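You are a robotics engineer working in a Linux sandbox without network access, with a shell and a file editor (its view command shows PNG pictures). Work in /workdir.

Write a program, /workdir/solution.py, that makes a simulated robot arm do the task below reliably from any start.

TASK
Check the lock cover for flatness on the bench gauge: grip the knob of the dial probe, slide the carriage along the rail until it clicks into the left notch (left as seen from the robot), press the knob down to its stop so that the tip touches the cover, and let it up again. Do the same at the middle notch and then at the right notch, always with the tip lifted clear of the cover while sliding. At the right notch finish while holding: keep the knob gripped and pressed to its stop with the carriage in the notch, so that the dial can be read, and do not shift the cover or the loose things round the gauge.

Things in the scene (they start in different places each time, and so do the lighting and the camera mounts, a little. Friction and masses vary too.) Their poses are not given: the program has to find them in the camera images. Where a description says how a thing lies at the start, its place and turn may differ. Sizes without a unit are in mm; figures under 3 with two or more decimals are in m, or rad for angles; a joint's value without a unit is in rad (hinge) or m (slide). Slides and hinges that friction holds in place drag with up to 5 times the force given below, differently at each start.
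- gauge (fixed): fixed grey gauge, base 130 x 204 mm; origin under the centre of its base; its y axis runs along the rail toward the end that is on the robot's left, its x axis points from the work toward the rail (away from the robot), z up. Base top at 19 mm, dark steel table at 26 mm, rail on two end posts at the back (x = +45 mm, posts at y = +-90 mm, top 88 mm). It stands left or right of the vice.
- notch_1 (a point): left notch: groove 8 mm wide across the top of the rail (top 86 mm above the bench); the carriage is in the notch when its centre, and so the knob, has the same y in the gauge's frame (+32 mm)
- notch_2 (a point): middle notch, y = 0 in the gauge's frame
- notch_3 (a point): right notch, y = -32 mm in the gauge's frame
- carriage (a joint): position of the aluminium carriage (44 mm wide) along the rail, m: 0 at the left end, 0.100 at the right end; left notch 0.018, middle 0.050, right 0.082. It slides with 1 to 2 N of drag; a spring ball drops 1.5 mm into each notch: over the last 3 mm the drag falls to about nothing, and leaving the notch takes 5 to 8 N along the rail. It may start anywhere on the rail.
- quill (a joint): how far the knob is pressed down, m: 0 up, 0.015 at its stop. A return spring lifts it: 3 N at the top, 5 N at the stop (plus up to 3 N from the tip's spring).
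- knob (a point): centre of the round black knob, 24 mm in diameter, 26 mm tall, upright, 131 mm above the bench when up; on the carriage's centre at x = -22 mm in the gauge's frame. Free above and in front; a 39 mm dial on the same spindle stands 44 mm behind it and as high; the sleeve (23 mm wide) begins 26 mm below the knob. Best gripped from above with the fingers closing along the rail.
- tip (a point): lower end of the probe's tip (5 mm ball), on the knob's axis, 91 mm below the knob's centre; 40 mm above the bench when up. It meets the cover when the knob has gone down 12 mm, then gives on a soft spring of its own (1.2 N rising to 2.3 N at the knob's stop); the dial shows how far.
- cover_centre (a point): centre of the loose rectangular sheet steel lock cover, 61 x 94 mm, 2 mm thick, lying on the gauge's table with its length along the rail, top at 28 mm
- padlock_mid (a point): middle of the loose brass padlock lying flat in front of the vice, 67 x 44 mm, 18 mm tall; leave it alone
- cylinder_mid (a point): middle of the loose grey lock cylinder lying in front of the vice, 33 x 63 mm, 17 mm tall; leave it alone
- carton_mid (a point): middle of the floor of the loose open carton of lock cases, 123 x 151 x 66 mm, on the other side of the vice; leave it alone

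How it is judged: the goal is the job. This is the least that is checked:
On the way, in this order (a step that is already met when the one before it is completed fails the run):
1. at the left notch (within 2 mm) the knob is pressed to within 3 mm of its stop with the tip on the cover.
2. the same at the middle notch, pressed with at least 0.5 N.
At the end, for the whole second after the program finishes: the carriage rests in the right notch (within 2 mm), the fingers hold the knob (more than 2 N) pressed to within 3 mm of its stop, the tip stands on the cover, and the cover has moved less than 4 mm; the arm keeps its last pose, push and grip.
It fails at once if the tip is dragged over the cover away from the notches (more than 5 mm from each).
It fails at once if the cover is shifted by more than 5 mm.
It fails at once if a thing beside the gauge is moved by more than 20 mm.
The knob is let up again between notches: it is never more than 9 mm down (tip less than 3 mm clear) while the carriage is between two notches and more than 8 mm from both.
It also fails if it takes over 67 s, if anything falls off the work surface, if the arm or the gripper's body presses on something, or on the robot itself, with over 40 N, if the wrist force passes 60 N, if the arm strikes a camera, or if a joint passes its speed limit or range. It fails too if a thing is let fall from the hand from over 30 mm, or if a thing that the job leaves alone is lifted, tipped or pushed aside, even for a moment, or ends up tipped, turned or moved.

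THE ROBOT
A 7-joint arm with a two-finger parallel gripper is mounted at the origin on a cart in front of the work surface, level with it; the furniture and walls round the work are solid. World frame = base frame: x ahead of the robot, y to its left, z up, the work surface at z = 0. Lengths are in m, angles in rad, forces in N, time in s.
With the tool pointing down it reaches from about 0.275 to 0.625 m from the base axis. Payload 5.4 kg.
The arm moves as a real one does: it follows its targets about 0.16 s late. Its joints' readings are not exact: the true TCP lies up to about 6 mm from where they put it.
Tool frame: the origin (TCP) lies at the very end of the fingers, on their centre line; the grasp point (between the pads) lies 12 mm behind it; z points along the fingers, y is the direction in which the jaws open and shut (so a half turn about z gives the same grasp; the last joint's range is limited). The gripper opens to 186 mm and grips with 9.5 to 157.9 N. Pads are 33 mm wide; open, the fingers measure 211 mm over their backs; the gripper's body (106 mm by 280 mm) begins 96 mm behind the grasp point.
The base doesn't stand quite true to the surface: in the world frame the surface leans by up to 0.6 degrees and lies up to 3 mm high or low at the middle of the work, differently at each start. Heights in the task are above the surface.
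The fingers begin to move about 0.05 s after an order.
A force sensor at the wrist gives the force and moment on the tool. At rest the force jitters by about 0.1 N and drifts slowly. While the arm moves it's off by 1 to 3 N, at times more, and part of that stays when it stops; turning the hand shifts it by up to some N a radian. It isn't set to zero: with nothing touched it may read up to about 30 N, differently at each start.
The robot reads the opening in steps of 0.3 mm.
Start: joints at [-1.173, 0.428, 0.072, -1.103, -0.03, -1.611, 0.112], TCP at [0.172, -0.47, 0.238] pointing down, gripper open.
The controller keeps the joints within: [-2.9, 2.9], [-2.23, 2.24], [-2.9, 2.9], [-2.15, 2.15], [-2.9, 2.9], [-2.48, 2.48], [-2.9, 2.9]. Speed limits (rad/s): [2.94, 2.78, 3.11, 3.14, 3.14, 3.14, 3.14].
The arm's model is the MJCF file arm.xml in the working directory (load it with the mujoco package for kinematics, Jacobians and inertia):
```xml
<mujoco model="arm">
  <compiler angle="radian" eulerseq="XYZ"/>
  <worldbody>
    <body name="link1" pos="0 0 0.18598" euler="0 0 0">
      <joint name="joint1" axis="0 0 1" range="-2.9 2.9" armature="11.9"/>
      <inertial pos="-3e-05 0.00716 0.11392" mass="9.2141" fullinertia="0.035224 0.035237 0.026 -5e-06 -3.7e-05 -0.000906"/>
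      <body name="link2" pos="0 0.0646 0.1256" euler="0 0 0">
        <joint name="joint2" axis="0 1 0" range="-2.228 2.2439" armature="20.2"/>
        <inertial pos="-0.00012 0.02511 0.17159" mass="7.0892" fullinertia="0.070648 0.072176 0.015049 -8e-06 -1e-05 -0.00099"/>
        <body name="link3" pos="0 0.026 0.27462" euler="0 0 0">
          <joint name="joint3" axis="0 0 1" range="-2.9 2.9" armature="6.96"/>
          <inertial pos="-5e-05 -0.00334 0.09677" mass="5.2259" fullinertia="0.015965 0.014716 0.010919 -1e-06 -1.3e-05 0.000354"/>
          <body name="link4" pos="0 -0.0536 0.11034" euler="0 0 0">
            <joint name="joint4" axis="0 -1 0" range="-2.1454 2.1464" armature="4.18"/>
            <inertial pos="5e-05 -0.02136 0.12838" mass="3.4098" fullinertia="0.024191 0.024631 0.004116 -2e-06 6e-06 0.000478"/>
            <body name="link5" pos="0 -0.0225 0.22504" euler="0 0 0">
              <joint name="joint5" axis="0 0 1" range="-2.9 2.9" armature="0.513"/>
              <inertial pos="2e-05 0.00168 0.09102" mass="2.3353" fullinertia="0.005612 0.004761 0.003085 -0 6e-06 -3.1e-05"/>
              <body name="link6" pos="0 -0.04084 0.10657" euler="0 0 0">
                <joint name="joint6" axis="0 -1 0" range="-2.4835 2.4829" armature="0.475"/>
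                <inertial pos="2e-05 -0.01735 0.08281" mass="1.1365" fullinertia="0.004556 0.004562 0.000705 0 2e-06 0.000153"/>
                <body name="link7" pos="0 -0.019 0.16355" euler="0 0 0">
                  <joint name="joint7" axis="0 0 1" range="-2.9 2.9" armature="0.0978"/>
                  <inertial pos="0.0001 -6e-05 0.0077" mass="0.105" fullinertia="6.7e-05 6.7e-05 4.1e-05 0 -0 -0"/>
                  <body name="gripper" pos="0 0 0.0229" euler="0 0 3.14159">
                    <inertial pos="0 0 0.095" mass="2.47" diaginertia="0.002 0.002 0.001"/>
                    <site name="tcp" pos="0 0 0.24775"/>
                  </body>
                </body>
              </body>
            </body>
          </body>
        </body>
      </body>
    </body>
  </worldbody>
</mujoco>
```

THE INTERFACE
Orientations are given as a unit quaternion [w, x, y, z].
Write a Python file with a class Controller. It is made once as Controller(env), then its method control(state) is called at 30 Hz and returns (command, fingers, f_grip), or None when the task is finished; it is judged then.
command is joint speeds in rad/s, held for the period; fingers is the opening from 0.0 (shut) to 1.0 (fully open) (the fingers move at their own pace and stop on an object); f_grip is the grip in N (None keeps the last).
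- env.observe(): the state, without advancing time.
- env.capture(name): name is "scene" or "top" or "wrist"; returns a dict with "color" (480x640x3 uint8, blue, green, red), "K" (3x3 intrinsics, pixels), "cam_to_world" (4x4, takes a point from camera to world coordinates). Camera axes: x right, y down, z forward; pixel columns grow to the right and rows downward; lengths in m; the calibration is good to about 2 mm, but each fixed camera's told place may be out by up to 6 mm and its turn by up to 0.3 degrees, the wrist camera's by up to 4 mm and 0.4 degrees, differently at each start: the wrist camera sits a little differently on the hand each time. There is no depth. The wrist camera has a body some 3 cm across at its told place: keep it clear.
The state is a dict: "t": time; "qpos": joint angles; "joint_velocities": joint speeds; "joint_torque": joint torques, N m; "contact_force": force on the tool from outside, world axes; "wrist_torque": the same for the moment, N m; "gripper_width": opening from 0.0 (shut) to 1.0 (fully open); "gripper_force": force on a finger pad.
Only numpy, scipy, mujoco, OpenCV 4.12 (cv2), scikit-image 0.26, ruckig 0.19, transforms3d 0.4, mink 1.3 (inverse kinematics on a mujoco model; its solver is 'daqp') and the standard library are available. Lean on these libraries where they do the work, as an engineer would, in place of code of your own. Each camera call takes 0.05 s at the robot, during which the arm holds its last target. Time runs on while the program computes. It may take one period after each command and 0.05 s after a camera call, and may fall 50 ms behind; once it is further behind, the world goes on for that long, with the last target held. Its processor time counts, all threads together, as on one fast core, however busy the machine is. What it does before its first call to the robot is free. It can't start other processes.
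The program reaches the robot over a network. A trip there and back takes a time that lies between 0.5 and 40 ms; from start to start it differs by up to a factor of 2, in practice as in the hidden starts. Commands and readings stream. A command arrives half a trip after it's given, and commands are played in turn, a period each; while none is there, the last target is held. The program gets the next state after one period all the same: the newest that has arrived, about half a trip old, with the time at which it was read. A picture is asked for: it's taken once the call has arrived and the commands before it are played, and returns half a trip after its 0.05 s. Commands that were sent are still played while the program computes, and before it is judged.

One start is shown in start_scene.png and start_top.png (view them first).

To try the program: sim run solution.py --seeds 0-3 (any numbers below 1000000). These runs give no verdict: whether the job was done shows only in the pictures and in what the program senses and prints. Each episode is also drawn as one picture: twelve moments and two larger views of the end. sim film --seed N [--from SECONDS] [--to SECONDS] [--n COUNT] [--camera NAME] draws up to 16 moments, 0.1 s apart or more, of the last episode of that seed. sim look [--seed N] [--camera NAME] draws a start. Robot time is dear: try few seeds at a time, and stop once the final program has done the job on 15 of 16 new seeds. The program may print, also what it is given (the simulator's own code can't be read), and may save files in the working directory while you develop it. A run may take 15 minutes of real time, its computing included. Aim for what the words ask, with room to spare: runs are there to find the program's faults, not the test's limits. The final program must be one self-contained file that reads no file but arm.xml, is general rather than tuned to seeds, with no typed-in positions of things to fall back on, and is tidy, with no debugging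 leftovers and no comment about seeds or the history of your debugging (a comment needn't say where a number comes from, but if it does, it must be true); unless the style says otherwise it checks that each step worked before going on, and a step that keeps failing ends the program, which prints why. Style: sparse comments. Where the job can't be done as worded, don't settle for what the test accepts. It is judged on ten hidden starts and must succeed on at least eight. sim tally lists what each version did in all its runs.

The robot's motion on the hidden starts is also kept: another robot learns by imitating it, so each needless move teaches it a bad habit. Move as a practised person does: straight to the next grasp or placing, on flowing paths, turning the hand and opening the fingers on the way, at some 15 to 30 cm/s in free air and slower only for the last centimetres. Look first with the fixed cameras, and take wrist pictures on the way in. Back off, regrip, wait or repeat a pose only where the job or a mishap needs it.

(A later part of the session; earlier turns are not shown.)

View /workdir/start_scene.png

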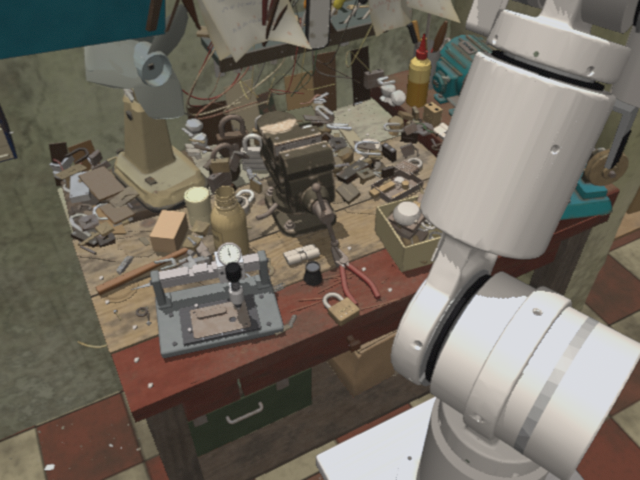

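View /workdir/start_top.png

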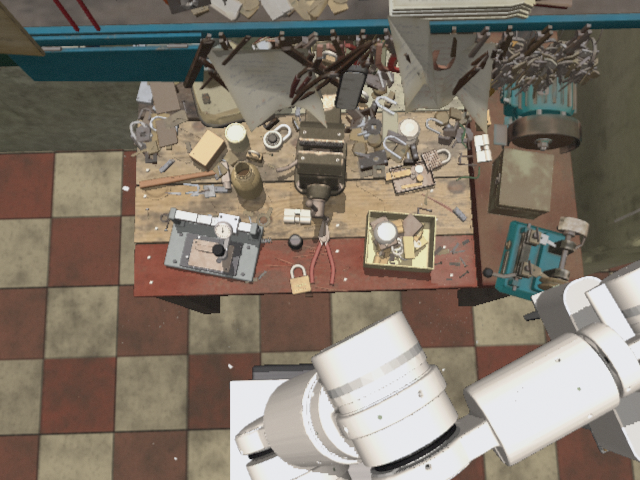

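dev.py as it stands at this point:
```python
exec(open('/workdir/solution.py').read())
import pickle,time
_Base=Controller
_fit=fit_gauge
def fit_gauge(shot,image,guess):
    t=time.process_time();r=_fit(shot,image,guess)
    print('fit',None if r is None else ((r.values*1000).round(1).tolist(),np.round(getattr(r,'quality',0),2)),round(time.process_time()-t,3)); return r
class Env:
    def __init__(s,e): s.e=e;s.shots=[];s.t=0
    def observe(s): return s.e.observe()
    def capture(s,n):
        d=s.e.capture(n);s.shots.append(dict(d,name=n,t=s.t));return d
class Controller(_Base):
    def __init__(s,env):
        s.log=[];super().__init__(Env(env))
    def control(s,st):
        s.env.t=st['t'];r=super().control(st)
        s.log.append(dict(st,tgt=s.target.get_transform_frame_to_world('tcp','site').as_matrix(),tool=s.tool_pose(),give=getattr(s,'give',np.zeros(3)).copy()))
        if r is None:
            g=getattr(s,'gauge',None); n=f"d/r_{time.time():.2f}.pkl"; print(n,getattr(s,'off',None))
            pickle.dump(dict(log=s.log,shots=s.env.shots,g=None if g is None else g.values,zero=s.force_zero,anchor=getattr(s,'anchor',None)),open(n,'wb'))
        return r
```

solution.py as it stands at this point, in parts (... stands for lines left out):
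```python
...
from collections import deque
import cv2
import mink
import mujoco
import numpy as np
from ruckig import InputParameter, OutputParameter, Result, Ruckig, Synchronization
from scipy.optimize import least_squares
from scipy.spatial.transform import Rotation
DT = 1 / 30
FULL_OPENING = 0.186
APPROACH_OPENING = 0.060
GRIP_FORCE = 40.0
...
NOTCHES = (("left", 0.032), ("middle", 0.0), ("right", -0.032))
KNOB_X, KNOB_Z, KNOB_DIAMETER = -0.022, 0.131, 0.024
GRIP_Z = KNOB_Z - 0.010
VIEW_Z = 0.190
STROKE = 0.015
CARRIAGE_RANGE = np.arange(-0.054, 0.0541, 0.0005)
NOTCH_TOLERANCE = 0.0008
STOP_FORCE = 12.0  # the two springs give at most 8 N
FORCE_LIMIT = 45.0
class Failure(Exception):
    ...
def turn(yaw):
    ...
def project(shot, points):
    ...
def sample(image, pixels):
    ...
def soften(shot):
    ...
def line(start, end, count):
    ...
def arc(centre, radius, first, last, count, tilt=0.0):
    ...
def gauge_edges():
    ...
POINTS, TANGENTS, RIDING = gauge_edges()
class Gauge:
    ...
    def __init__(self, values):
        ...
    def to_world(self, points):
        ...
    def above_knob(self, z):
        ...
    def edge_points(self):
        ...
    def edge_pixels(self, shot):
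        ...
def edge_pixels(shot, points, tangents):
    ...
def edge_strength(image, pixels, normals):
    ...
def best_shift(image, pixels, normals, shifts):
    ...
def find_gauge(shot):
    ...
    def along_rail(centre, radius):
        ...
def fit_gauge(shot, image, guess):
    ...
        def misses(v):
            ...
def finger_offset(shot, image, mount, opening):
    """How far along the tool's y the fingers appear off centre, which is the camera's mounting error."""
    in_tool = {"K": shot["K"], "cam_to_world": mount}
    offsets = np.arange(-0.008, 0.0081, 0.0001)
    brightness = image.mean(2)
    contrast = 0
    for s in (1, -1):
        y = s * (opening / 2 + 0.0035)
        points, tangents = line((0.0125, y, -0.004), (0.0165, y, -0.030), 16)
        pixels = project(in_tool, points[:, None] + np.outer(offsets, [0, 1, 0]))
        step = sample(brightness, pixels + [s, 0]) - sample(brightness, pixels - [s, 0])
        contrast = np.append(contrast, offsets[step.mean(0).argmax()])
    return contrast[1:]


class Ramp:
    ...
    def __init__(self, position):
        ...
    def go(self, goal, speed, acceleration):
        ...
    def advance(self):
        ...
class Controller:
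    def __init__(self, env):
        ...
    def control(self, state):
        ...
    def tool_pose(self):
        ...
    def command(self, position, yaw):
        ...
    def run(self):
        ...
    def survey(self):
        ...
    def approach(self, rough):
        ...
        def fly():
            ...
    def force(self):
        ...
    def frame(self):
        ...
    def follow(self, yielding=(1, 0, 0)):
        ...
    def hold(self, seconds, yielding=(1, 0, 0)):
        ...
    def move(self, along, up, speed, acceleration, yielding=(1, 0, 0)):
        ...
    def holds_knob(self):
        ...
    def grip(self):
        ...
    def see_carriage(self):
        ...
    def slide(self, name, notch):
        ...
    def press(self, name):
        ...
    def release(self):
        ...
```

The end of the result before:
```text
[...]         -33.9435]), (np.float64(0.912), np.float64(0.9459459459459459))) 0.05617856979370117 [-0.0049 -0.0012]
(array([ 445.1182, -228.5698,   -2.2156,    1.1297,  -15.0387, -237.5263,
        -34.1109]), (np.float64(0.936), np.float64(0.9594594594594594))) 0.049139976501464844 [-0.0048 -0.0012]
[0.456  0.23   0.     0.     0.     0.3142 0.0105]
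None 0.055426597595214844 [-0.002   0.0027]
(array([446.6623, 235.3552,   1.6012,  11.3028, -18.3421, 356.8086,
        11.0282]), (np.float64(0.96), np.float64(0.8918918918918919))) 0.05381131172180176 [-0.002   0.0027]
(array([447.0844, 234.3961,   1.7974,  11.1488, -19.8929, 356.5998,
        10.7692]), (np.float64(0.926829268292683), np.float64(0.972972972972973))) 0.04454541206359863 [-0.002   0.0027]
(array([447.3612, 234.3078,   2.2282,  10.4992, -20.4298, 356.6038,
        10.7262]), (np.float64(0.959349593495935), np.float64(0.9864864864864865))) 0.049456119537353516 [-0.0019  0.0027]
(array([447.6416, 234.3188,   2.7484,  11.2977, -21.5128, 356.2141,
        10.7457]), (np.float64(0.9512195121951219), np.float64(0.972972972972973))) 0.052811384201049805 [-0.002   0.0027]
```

```bash
cd /workdir; sed -i 's/opening \/ 2 + 0.0035/opening \/ 2 + 0.0014/' solution.py; sim run dev.py --seeds 2,6
cat > pl.py <<'E'
import pickle,sys,glob,numpy as np,cv2
from solution import Gauge
def plot(series,t,title,W=1800,H=230):
    im=np.full((H,W,3),255,'u1');lo=min(s.min() for s in series);hi=max(s.max() for s in series)+1e-6
    X=lambda t_:(60+(t_-t[0])/(t[-1]-t[0])*(W-70)).astype(int);Y=lambda v:(H-12-(v-lo)/(hi-lo)*(H-24)).astype(int)
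    st=10**np.floor(np.log10((hi-lo)/2.5)); st*= 2 if (hi-lo)/st>12 else 1
    for v in np.arange(np.ceil(lo/st)*st,hi,st): y=int(Y(np.array(v)));cv2.line(im,(60,y),(W,y),(225,)*3);cv2.putText(im,f'{v:.4g}',(2,y+4),0,.4,(0,0,0))
    for v in np.arange(np.ceil(t[0]),t[-1]): x=int(X(np.array(v)));cv2.line(im,(x,0),(x,H),(225,)*3);cv2.putText(im,f'{v:.0f}',(x,H-2),0,.4,(0,0,0))
    for s,c in zip(series,[(0,0,220),(0,160,0),(220,0,0),(0,0,0)]): cv2.polylines(im,[np.stack([X(t),Y(s)],1).astype('i4')],False,c,1,cv2.LINE_AA)
    cv2.putText(im,title,(70,14),0,.5,(0,0,0));return im
out=[]
for f in sys.argv[1:]:
    d=pickle.load(open(f,'rb'));g=Gauge(d['g']);L=d['log']
    A=lambda k:np.array([l[k] for l in L]);t=A('t')
    p=(A('tool')[:,:3,3]-d['anchor'])@g.axes*1000;r=(A('tgt')[:,:3,3]-d['anchor'])@g.axes*1000;F=(A('contact_force')-d['zero'])@g.axes
    v=np.linalg.norm(np.diff(p,axis=0),axis=1)/np.diff(t)
    out.append(plot([v],t[1:],'speed '+f,H=150))
    m=t>t[np.argmax(p[:,2]<15)]
    out+=[plot(list(p[m].T),t[m],'pos',H=200),plot(list((r-p)[m].T.clip(-3,3)),t[m],'tgt-pos',H=180),plot(list(F[m].T)+[A('gripper_force')[m]/4],t[m],'F, grip/4',H=300)]
cv2.imwrite('a.png',np.vstack(out))
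E
python pl.py d/r_*
```

View /workdir/a.png

```text
seed 2: ran (8.95 s, 0.07 s of it while the program computed)
  peaks (forces smoothed over 0.04 s; joint_speed as a share of its limit): {'wrist_N': 50.6, 'joint_speed': 0.23}
  printed:
    fit ([446.1, -221.7, -6.6, 3.7, -18.9, -199.5, -37.2], array([0.92, 0.89])) 0.067
    fit ([445.7, -223.0, -5.2, 3.9, -21.4, -203.2, 32.1], array([0.95, 0.86])) 0.048
    left 0.014897293890185764 [-9.53053276 -2.19545813 41.93037681]
    Stopped: the knob resists with 46 N
    d/r_1799221524.20.pkl [-0.0006  0.0006]
seed 6: ran (19.48 s, 0.07 s of it while the program computed)
  peaks (forces smoothed over 0.04 s; joint_speed as a share of its limit): {'wrist_N': 36.4, 'joint_speed': 0.31}
  printed:
    fit ([432.2, 167.8, 1.5, 6.3, -9.4, 22.5, 38.2], array([0.98, 0.95])) 0.064
    fit ([432.4, 167.2, 2.0, 1.8, -6.7, 20.8, 34.3], array([0.91, 0.77])) 0.043
    fit ([432.8, 167.3, 2.4, 3.9, -11.4, 21.4, 30.3], array([0.97, 0.86])) 0.044
    fit ([432.6, 167.3, 2.5, 4.6, -9.4, 22.7, 30.3], array([0.97, 0.86])) 0.049
    fit ([432.6, 167.4, 2.6, 6.8, -10.8, 22.8, 32.3], array([0.96, 0.85])) 0.047
    left 0.015665348364691273 [-6.95775379 -5.04491536 33.20228733]
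    fit ([432.7, 167.5, 2.5, 4.5, -10.1, 21.9, 1.2], array([0.96, 0.86])) 0.051
    fit ([432.6, 167.5, 2.4, 4.2, -9.4, 22.1, -0.1], array([0.97, 0.86])) 0.047
    middle 0.014333817783572261 [-6.58053958 -4.32162353 31.94190912]
    fit ([432.6, 167.7, 2.6, 5.0, -9.5, 21.9, -32.4], array([0.9 , 0.81])) 0.036
    right 0.014292651090000552 [-3.33723014 -3.50116454 29.19547647]
    Done: holding the knob at its stop in the right notch
    d/r_1799221542.00.pkl [ 1.60000000e-03 -4.85722573e-17]
seed 2 drawn, picture: /workdir/pics/film_6_2.png
seed 6 drawn, picture: /workdir/pics/film_6_6.png
2 run
```

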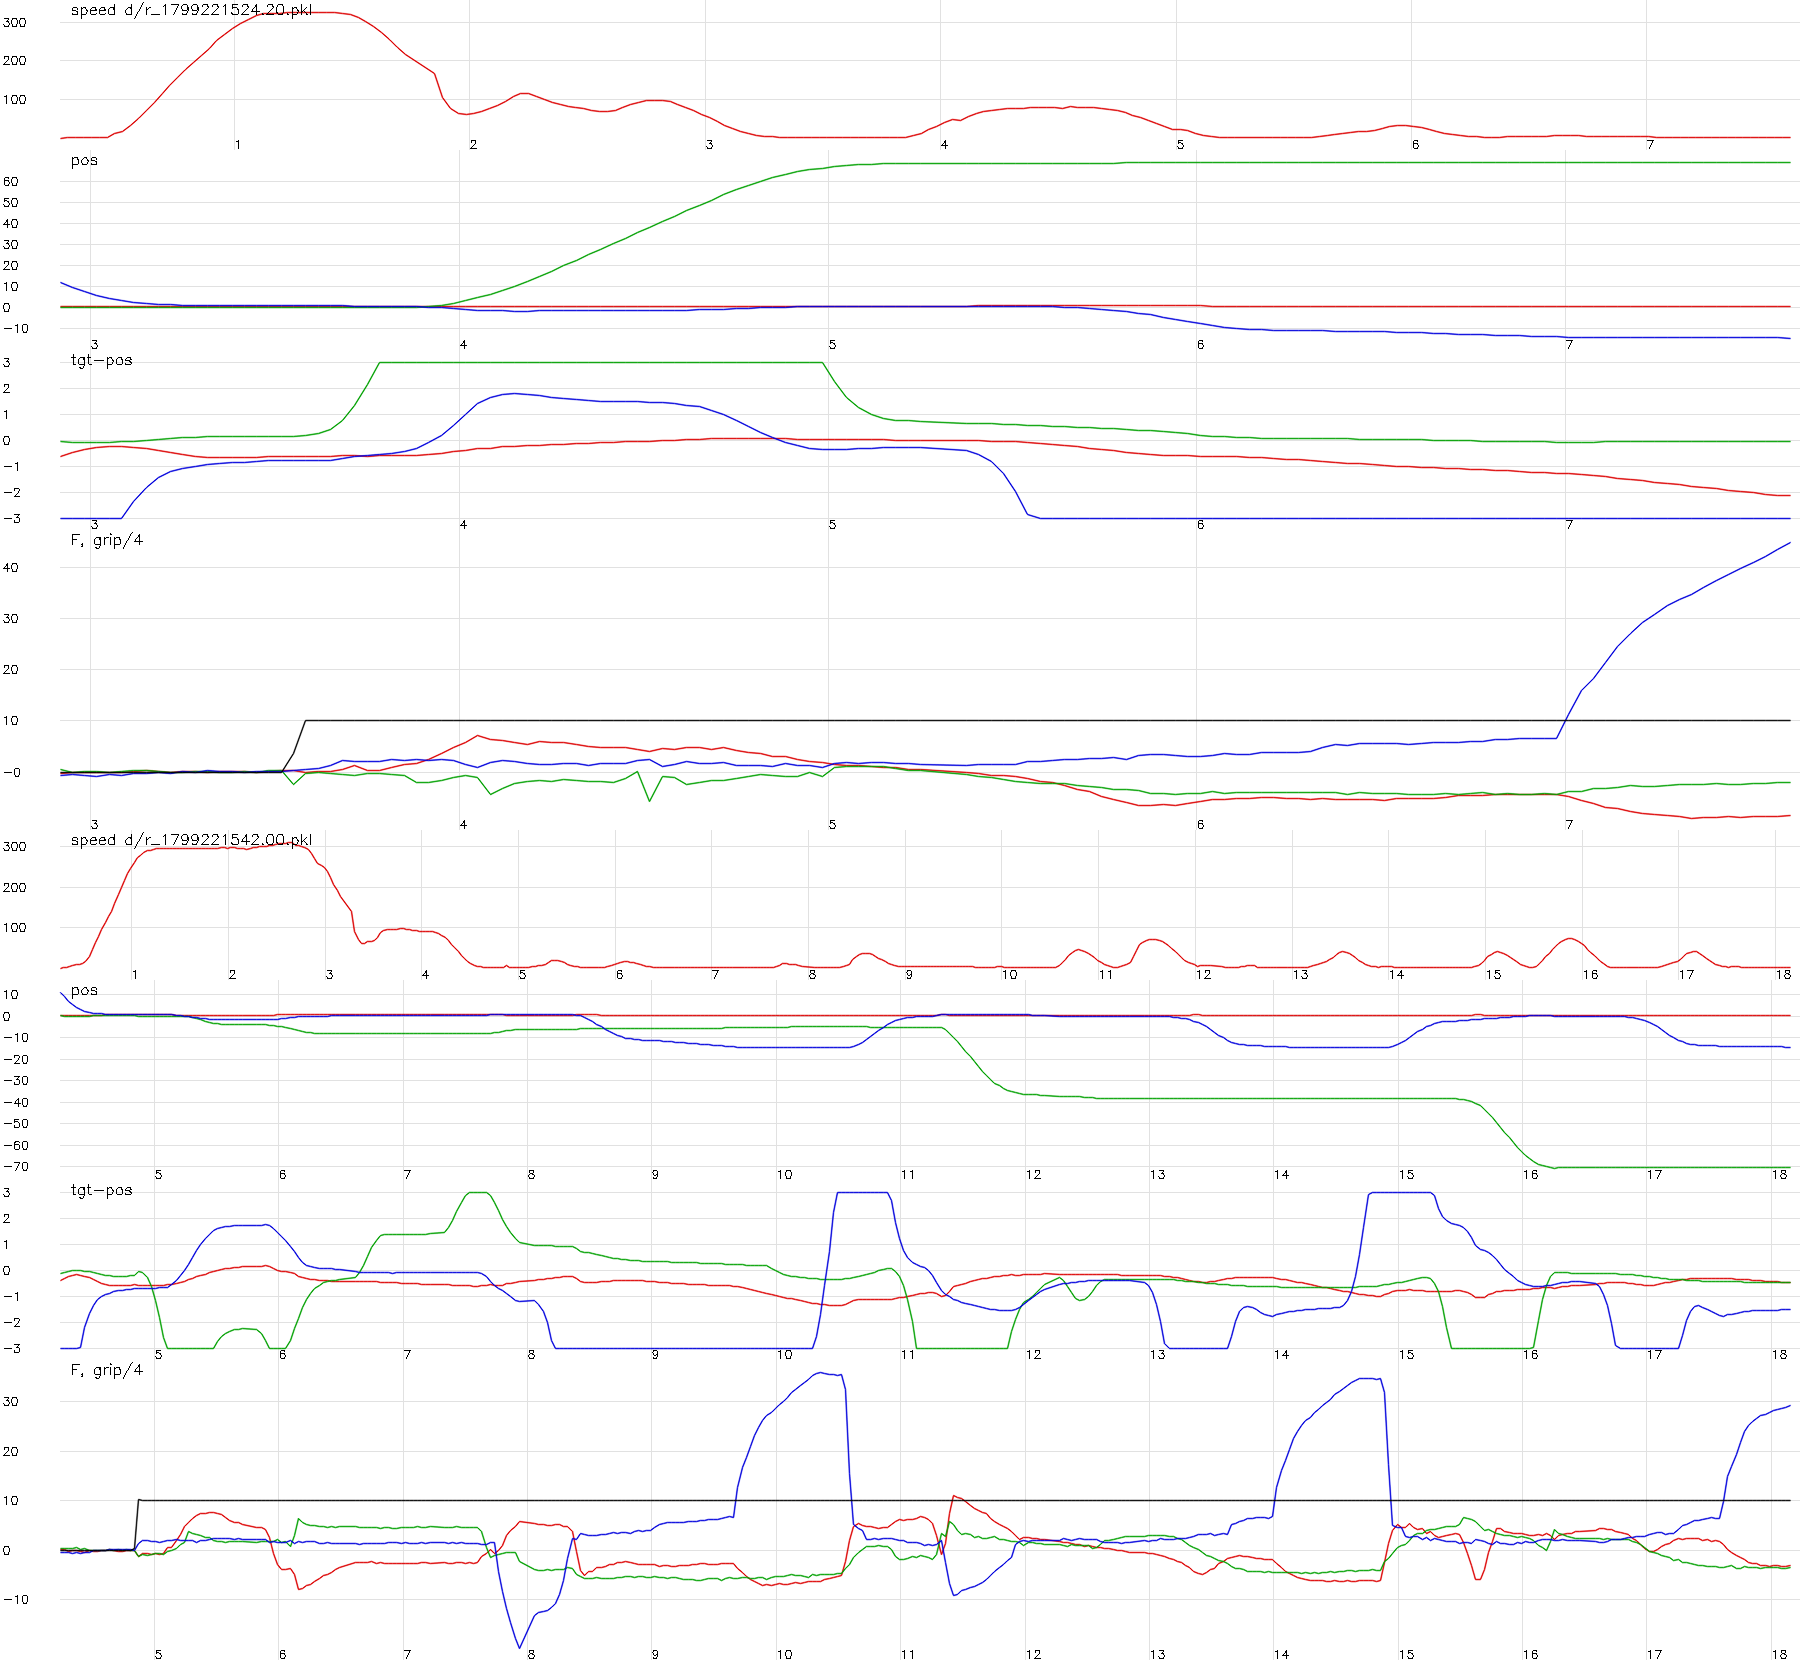

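```bash
cd /workdir; cat > an.py <<'E'
import sys; sys.argv=sys.argv[:1]
import pickle,glob,numpy as np,cv2,mink,mujoco
src=open('pl.py').read().split('out=[]')[0];exec(src)
m=mujoco.MjModel.from_xml_path('arm.xml')
f=sorted(glob.glob('d/r_*'))[1]
d=pickle.load(open(f,'rb'));g=Gauge(d['g']);L=d['log'];A=lambda k:np.array([l[k] for l in L]);t=A('t');q=A('qpos')
c=mink.Configuration(m);c.update(q[0]);ft=mink.FrameTask('tcp','site',1.,.5);pt=mink.PostureTask(m,[0,0,.1,0,0,0,0]);pt.set_target(q[0]);Q=[]
for T in A('tgt'):
    ft.set_target(mink.SE3.from_matrix(T))
    for i in range(3): c.integrate_inplace(mink.solve_ik(c,[ft,pt],1,'daqp',1e-8),1)
    Q.append(c.q)
Q=np.array(Q);k=t>4.4;out=[]
D=mujoco.MjData(m);G=[]
for x in q: D.qpos[:]=x;mujoco.mj_forward(m,D);G.append(D.qfrc_bias.copy())
tau=A('joint_torque')-G
for j in (0,1,3,5): out.append(plot([(Q[k,j]-Q[k,j][0])*1e3,(q[k,j]-Q[k,j][0])*1e3][:2] if j else [(Q-q)[k,j].clip(-.01,.01)*1e3],t[k],f'j{j+1} tgt, read',H=260))
out.append(plot([tau[k,j] for j in (0,1,3,5)],t[k],'tau-g'))
p=(A('tool')[:,:3,3]-d['anchor'])@g.axes*1000;r=(A('tgt')[:,:3,3]-d['anchor'])@g.axes*1000;F=(A('contact_force')-d['zero'])@g.axes
out.append(plot([r[k,2],p[k,2]],t[k],'z',H=300));out.append(plot(list(F[k].T),t[k],'F',H=300))
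cv2.imwrite('a.png',np.vstack(out))
E
python an.py
```

View /workdir/a.png

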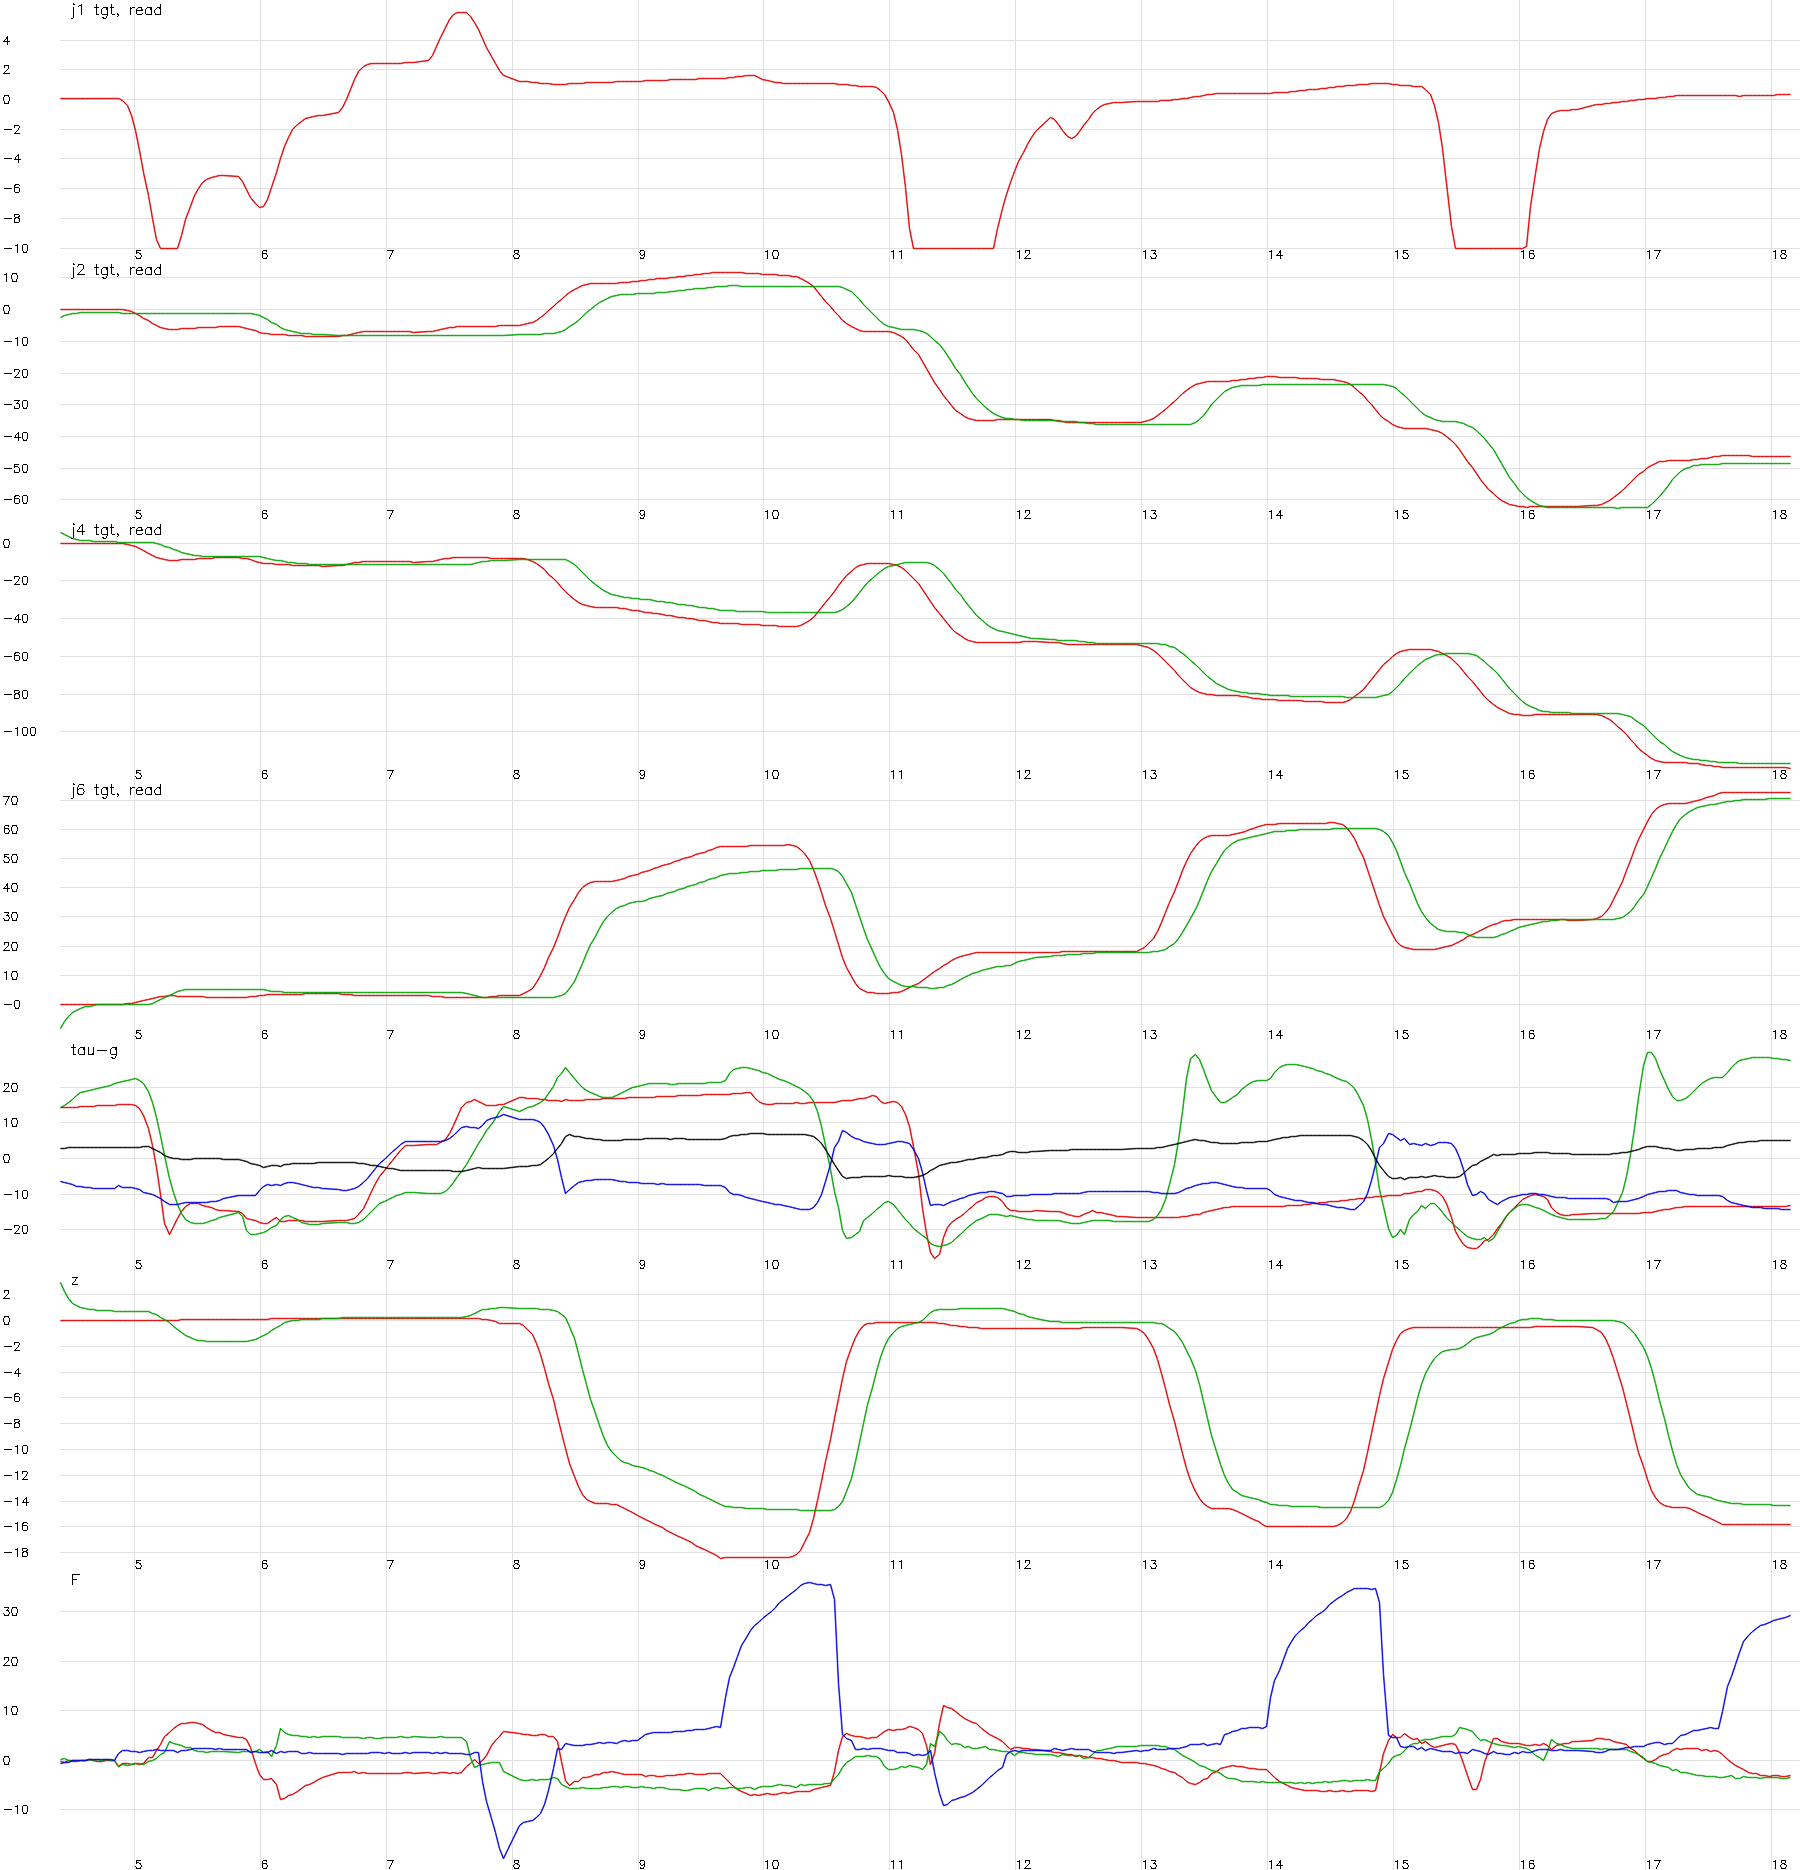

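```bash
cd /workdir; cat > id.py <<'E'
import pickle,glob,numpy as np,mink,mujoco
from scipy.spatial.transform import Rotation as R
from scipy.signal import lfilter
np.set_printoptions(suppress=True,precision=2,linewidth=200)
m=mujoco.MjModel.from_xml_path('arm.xml');D=mujoco.MjData(m)
f=sorted(glob.glob('d/r_*'))[1]
d=pickle.load(open(f,'rb'));L=d['log'];A=lambda k:np.array([l[k] for l in L]);t=A('t');q=A('qpos');qd=A('joint_velocities')
c=mink.Configuration(m);c.update(q[0]);ft=mink.FrameTask('tcp','site',1.,.5);pt=mink.PostureTask(m,[0,0,.1,0,0,0,0]);pt.set_target(q[0]);Q=[]
for T in A('tgt'):
    ft.set_target(mink.SE3.from_matrix(T))
    for i in range(3): c.integrate_inplace(mink.solve_ik(c,[ft,pt],1,'daqp',1e-8),1)
    Q.append(c.q)
Q=np.array(Q);G=[];Ms=[]
for x in q:
    D.qpos[:]=x;mujoco.mj_forward(m,D);G.append(D.qfrc_bias.copy());M=np.zeros((7,7))
    for j in range(7): mujoco.mj_mulM(m,D,M[j],np.eye(7)[j])
    Ms.append(M)
tau=A('joint_torque')-G;Ms=np.array(Ms);print(Ms[300])
pickle.dump((t,q,qd,Q,tau,Ms),open('idd.pkl','wb'))
tt=np.arange(t[0],t[-1],.005);k=t>4.4
for j in range(7):
  res=[]
  for dl in np.arange(.02,.2,.02):
   for tf in (.001,.03,.06,.1):
    for leak in (1e3,3,1,.3):
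      a=np.exp(-.005/tf);Qs=np.interp(tt-dl,t,Q[:,j]);Qs=lfilter([1-a],[1,-a],Qs-Qs[0])+Qs[0];e=Qs-np.interp(tt,t,q[:,j]);vs=np.gradient(Qs,.005)
      I=lfilter([.005],[1,-np.exp(-.005/leak)],e*(tt>4.4));S=lambda z:np.interp(t,tt,z)
      X=np.stack([S(e),S(I),qd[:,j],S(vs),1+0*t],1)[k];w,*_=np.linalg.lstsq(X,tau[k,j],rcond=None)
      res.append((np.std(X@w-tau[k,j]),dl,tf,leak,w))
  print(j,np.std(tau[k,j]),min(res,key=lambda r:r[0]))
print()
for i in range(125,330,4): print(round(t[i],2),(Q-q)[i]*1e3,tau[i])
E
python id.py
```

```text
[[13.65 -0.31  1.19  0.04  0.33  0.05 -0.  ]
 [-0.31 23.18  0.21 -0.85  0.09 -0.03  0.  ]
 [ 1.19  0.21  8.03  0.11  0.31  0.11 -0.  ]
 [ 0.04 -0.85  0.11  5.32 -0.1   0.31  0.  ]
 [ 0.33  0.09  0.31 -0.1   0.71 -0.02  0.  ]
 [ 0.05 -0.03  0.11  0.31 -0.02  0.69  0.  ]
 [-0.    0.   -0.    0.    0.    0.    0.1 ]]
0 14.580230224886055 (np.float64(3.9277921642028373), np.float64(0.1), 0.1, 1000.0, array([4122.3 , 5022.86, -393.37,  307.32,   14.3 ]))
1 18.819514027168587 (np.float64(8.515687313322791), np.float64(0.02), 0.001, 1, array([2597.93, 4248.13, -253.47, -204.97,   -0.35]))
2 1.1487602068019236 (np.float64(0.5477703067149017), np.float64(0.18), 0.03, 1000.0, array([ -2661.84, -11953.31,     48.56,      0.  ,     -2.31]))
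3 6.642909606684105 (np.float64(4.613024700042879), np.float64(0.02), 0.001, 1, array([ 492.86, 1350.27,  -26.03,  -19.45,   -1.36]))
4 2.4529293803102634 (np.float64(1.3223887968816825), np.float64(0.02), 0.001, 1000.0, array([ 767.  , 1601.3 ,   52.13,  -55.2 ,   -3.76]))
5 3.636776654558377 (np.float64(1.8207850607789933), np.float64(0.02), 0.001, 1, array([187.73, 544.43,  -1.57, -11.91,   0.19]))
6 0.5435494992961427 (np.float64(0.19870512121475226), np.float64(0.1), 0.1, 1000.0, array([455.72, 217.51,  -7.03,  -6.31,   0.48]))

4.47 [ 0.09  1.41  0.01 -3.36 -0.03  4.2   0.79] [14.33 15.7  -1.3  -6.97 -4.74  2.98  0.55]
4.61 [ 0.1   1.05  0.01 -1.48  0.11  0.97  0.41] [14.57 18.77 -1.38 -8.11 -4.7   3.04  0.57]
4.74 [ 0.09  1.05  0.01 -0.96  0.12  0.2   0.22] [14.8  19.9  -1.5  -8.27 -4.71  3.05  0.55]
4.88 [ 0.07  1.04  0.01 -0.67  0.53  0.09  0.05] [15.08 21.26 -1.57 -7.65 -3.98  3.14  0.54]
5.01 [-2.08 -0.13  0.01 -2.33  0.62  0.6  -2.15] [14.86 22.39 -1.68 -8.28 -3.94  3.19  0.53]
5.14 [-8.04 -3.3   0.01 -6.55  0.84  1.64 -8.06] [  3.68  15.71  -1.73 -10.04  -3.58   2.83  -0.02]
5.28 [-11.66  -5.13  -0.02  -6.72   0.96  -0.31  -9.04] [-21.13  -5.44  -1.83 -12.79  -3.04   0.22  -0.69]
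5.41 [-8.09 -4.94  0.01 -3.21  0.99 -2.19 -5.02] [-13.34 -17.04  -1.82 -12.43  -2.87  -0.14  -0.71]
5.54 [-5.62 -4.6   0.02 -1.32  0.97 -2.71 -2.96] [-13.05 -18.1   -1.81 -12.36  -2.82   0.03  -0.71]
5.68 [-5.13 -4.36  0.01 -0.76  0.94 -2.86 -2.35] [-14.41 -16.59  -1.83 -11.62  -2.84  -0.09  -0.7 ]
5.89 [-6.05 -4.76  0.   -1.26  0.95 -2.71 -2.98] [-16.81 -20.13  -1.89 -10.23  -2.69  -0.85  -0.72]
6.02 [-7.18 -4.89 -0.01 -2.85  0.97 -1.85 -4.55] [-18.13 -20.6   -1.95  -7.78  -2.22  -2.37  -0.7 ]
6.16 [-3.94 -2.42 -0.06 -1.9   0.87 -0.86 -2.41] [-17.53 -17.17  -2.1   -7.57  -1.7   -2.09  -0.63]
6.29 [-1.69 -0.98 -0.04 -0.99  0.94 -0.49 -0.74] [-17.29 -17.19  -2.08  -6.99  -1.65  -1.43  -0.6 ]
6.42 [-1.12 -0.75 -0.04 -0.81  0.98 -0.43 -0.26] [-17.6  -18.41  -2.07  -7.97  -1.59  -1.25  -0.62]
6.65 [-0.56 -0.14 -0.04 -0.29  0.99 -0.53  0.29] [-17.37 -17.9   -2.11  -8.81  -1.57  -1.03  -0.6 ]
6.78 [ 1.9   1.16 -0.04  1.49  0.91 -1.08  2.73] [-15.73 -17.8   -2.22  -7.82  -1.24  -1.3   -0.49]
6.92 [ 2.42  1.34 -0.04  1.76  0.9  -1.17  3.24] [ -6.94 -13.62  -2.34  -2.76  -0.77  -2.04   0.23]
7.05 [ 2.44  1.27 -0.04  1.66  0.9  -1.14  2.1 ] [ -0.6  -10.91  -2.51   1.98  -0.28  -2.83   0.56]
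7.18 [ 2.47  1.21 -0.04  1.57  0.91 -1.12  1.21] [ 3.73 -9.54 -2.61  4.89  0.12 -3.39  0.59]
7.4 [ 3.54  1.68 -0.04  2.26  0.87 -1.34  2.14] [ 4.06 -9.88 -2.6   4.74  0.1  -3.34  0.59]
7.53 [ 5.75  2.75 -0.04  3.83  0.8  -1.84  3.9 ] [ 9.31 -6.76 -2.62  6.59  0.07 -3.53  0.62]
7.67 [ 5.61  2.79  0.01  3.4   0.89 -1.21  2.43] [16.    0.42 -2.69  8.81  0.21 -2.93  0.64]
7.8 [ 3.51  2.79  0.01  1.68  0.9  -0.05  0.92] [14.87  7.78 -2.76 10.62  0.68 -2.74  0.64]
7.93 [1.59 3.16 0.02 0.89 0.9  0.57 0.21] [15.3  14.71 -2.87 12.28  1.16 -2.79  0.56]
8.16 [ 1.16  3.81  0.05 -0.8   0.85  3.08  0.06] [16.86 14.69 -2.84 11.04  1.11 -2.05  0.58]
8.29 [ 1.06  7.19  0.05 -7.74  0.5  13.56  0.26] [16.41 18.15 -2.84  6.73  1.02  0.02  0.54]
8.43 [  1.03  10.69   0.05 -17.03  -0.05  26.47   0.66] [16.46 25.62 -2.83 -9.76  0.77  6.27  0.61]
8.56 [  1.11   9.78   0.05 -17.01  -0.39  26.01   0.67] [16.4  19.95 -2.82 -6.34  0.27  5.86  0.52]
8.69 [  1.16   6.1    0.05 -10.62  -0.45  16.11   0.47] [16.68 17.4  -2.84 -5.84 -0.18  5.26  0.57]
8.82 [ 1.18  3.88  0.05 -6.52 -0.46  9.75  0.27] [16.9  17.62 -2.84 -6.12 -0.37  5.14  0.55]
8.96 [ 1.22  3.92  0.05 -6.33 -0.52  9.4   0.27] [17.04 19.9  -2.83 -6.7  -0.42  5.36  0.56]
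9.09 [ 1.26  4.28  0.05 -6.73 -0.58  9.96  0.3 ] [17.19 21.   -2.85 -7.1  -0.49  5.57  0.55]
9.22 [ 1.31  4.4   0.06 -6.89 -0.64 10.13  0.32] [17.42 20.93 -2.84 -7.12 -0.56  5.52  0.58]
9.36 [ 1.35  4.43  0.06 -6.93 -0.7  10.12  0.32] [17.59 20.95 -2.83 -7.24 -0.65  5.5   0.59]
9.49 [ 1.39  4.47  0.06 -6.96 -0.77 10.08  0.33] [17.78 21.14 -2.87 -7.39 -0.73  5.42  0.61]
9.62 [ 1.42  4.51  0.05 -6.98 -0.83 10.05  0.33] [17.96 21.24 -2.85 -7.5  -0.79  5.39  0.58]
9.76 [ 1.49  4.26  0.06 -6.72 -0.83  9.36  0.33] [18.15 24.87 -2.86 -9.93 -0.87  6.39  0.57]
9.89 [ 1.63  4.    0.06 -6.77 -0.81  8.96  0.39] [ 18.48  25.3   -2.84 -11.16  -0.93   6.98   0.6 ]
10.02 [ 1.27  3.69  0.06 -7.07 -0.78  8.66  0.39] [ 15.23  23.78  -2.84 -12.25  -0.89   6.89   0.56]
10.16 [ 1.1   3.39  0.06 -7.38 -0.75  8.47  0.38] [ 15.48  21.77  -2.85 -13.21  -0.9    6.8    0.57]
10.29 [ 1.09  2.5   0.06 -6.6  -0.65  6.7   0.32] [ 15.54  19.67  -2.83 -14.19  -0.85   6.68   0.57]
10.42 [ 1.08 -1.57  0.06 -0.05 -0.22 -3.94 -0.01] [ 15.66  13.16  -2.84 -12.34  -0.76   5.41   0.55]
10.56 [  1.06  -7.87   0.06  11.43   0.45 -21.55  -0.49] [15.78 -9.21 -2.83  3.11 -0.42 -1.67  0.56]
10.69 [  0.95 -10.98   0.02  16.63   0.89 -28.93  -1.01] [ 16.3  -22.2   -2.85   6.25   0.19  -5.41   0.42]
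10.82 [  0.86  -7.11   0.01   9.92   1.03 -18.2   -1.24] [ 17.1  -16.38  -2.88   4.63   0.88  -4.95   0.19]
10.96 [ 0.33 -2.19  0.04  2.87  1.09 -6.83 -1.5 ] [ 15.53 -12.29  -2.95   4.01   1.52  -4.89  -0.09]
11.09 [-3.68 -2.32  0.04 -2.27  1.21 -1.96 -5.36] [ 14.62 -15.61  -2.95   4.66   1.63  -5.05  -0.21]
11.22 [-15.81  -7.65   0.03 -11.04   1.59   1.3  -16.45] [ -4.17 -20.68  -2.94  -0.09   1.72  -5.07  -0.6 ]
11.36 [-31.46 -13.31  -0.02 -22.27   2.03   5.7  -27.22] [-27.85 -24.45  -3.01 -12.93   2.37  -2.75  -0.81]
11.49 [-34.98 -13.85  -0.   -23.75   2.62   8.09 -30.85] [-17.81 -23.39  -3.04 -12.06   3.03  -1.21  -0.78]
11.62 [-27.67  -9.74  -0.   -18.26   2.87   7.52 -24.48] [-14.39 -19.06  -3.02 -10.4    3.66  -0.37  -0.73]
```

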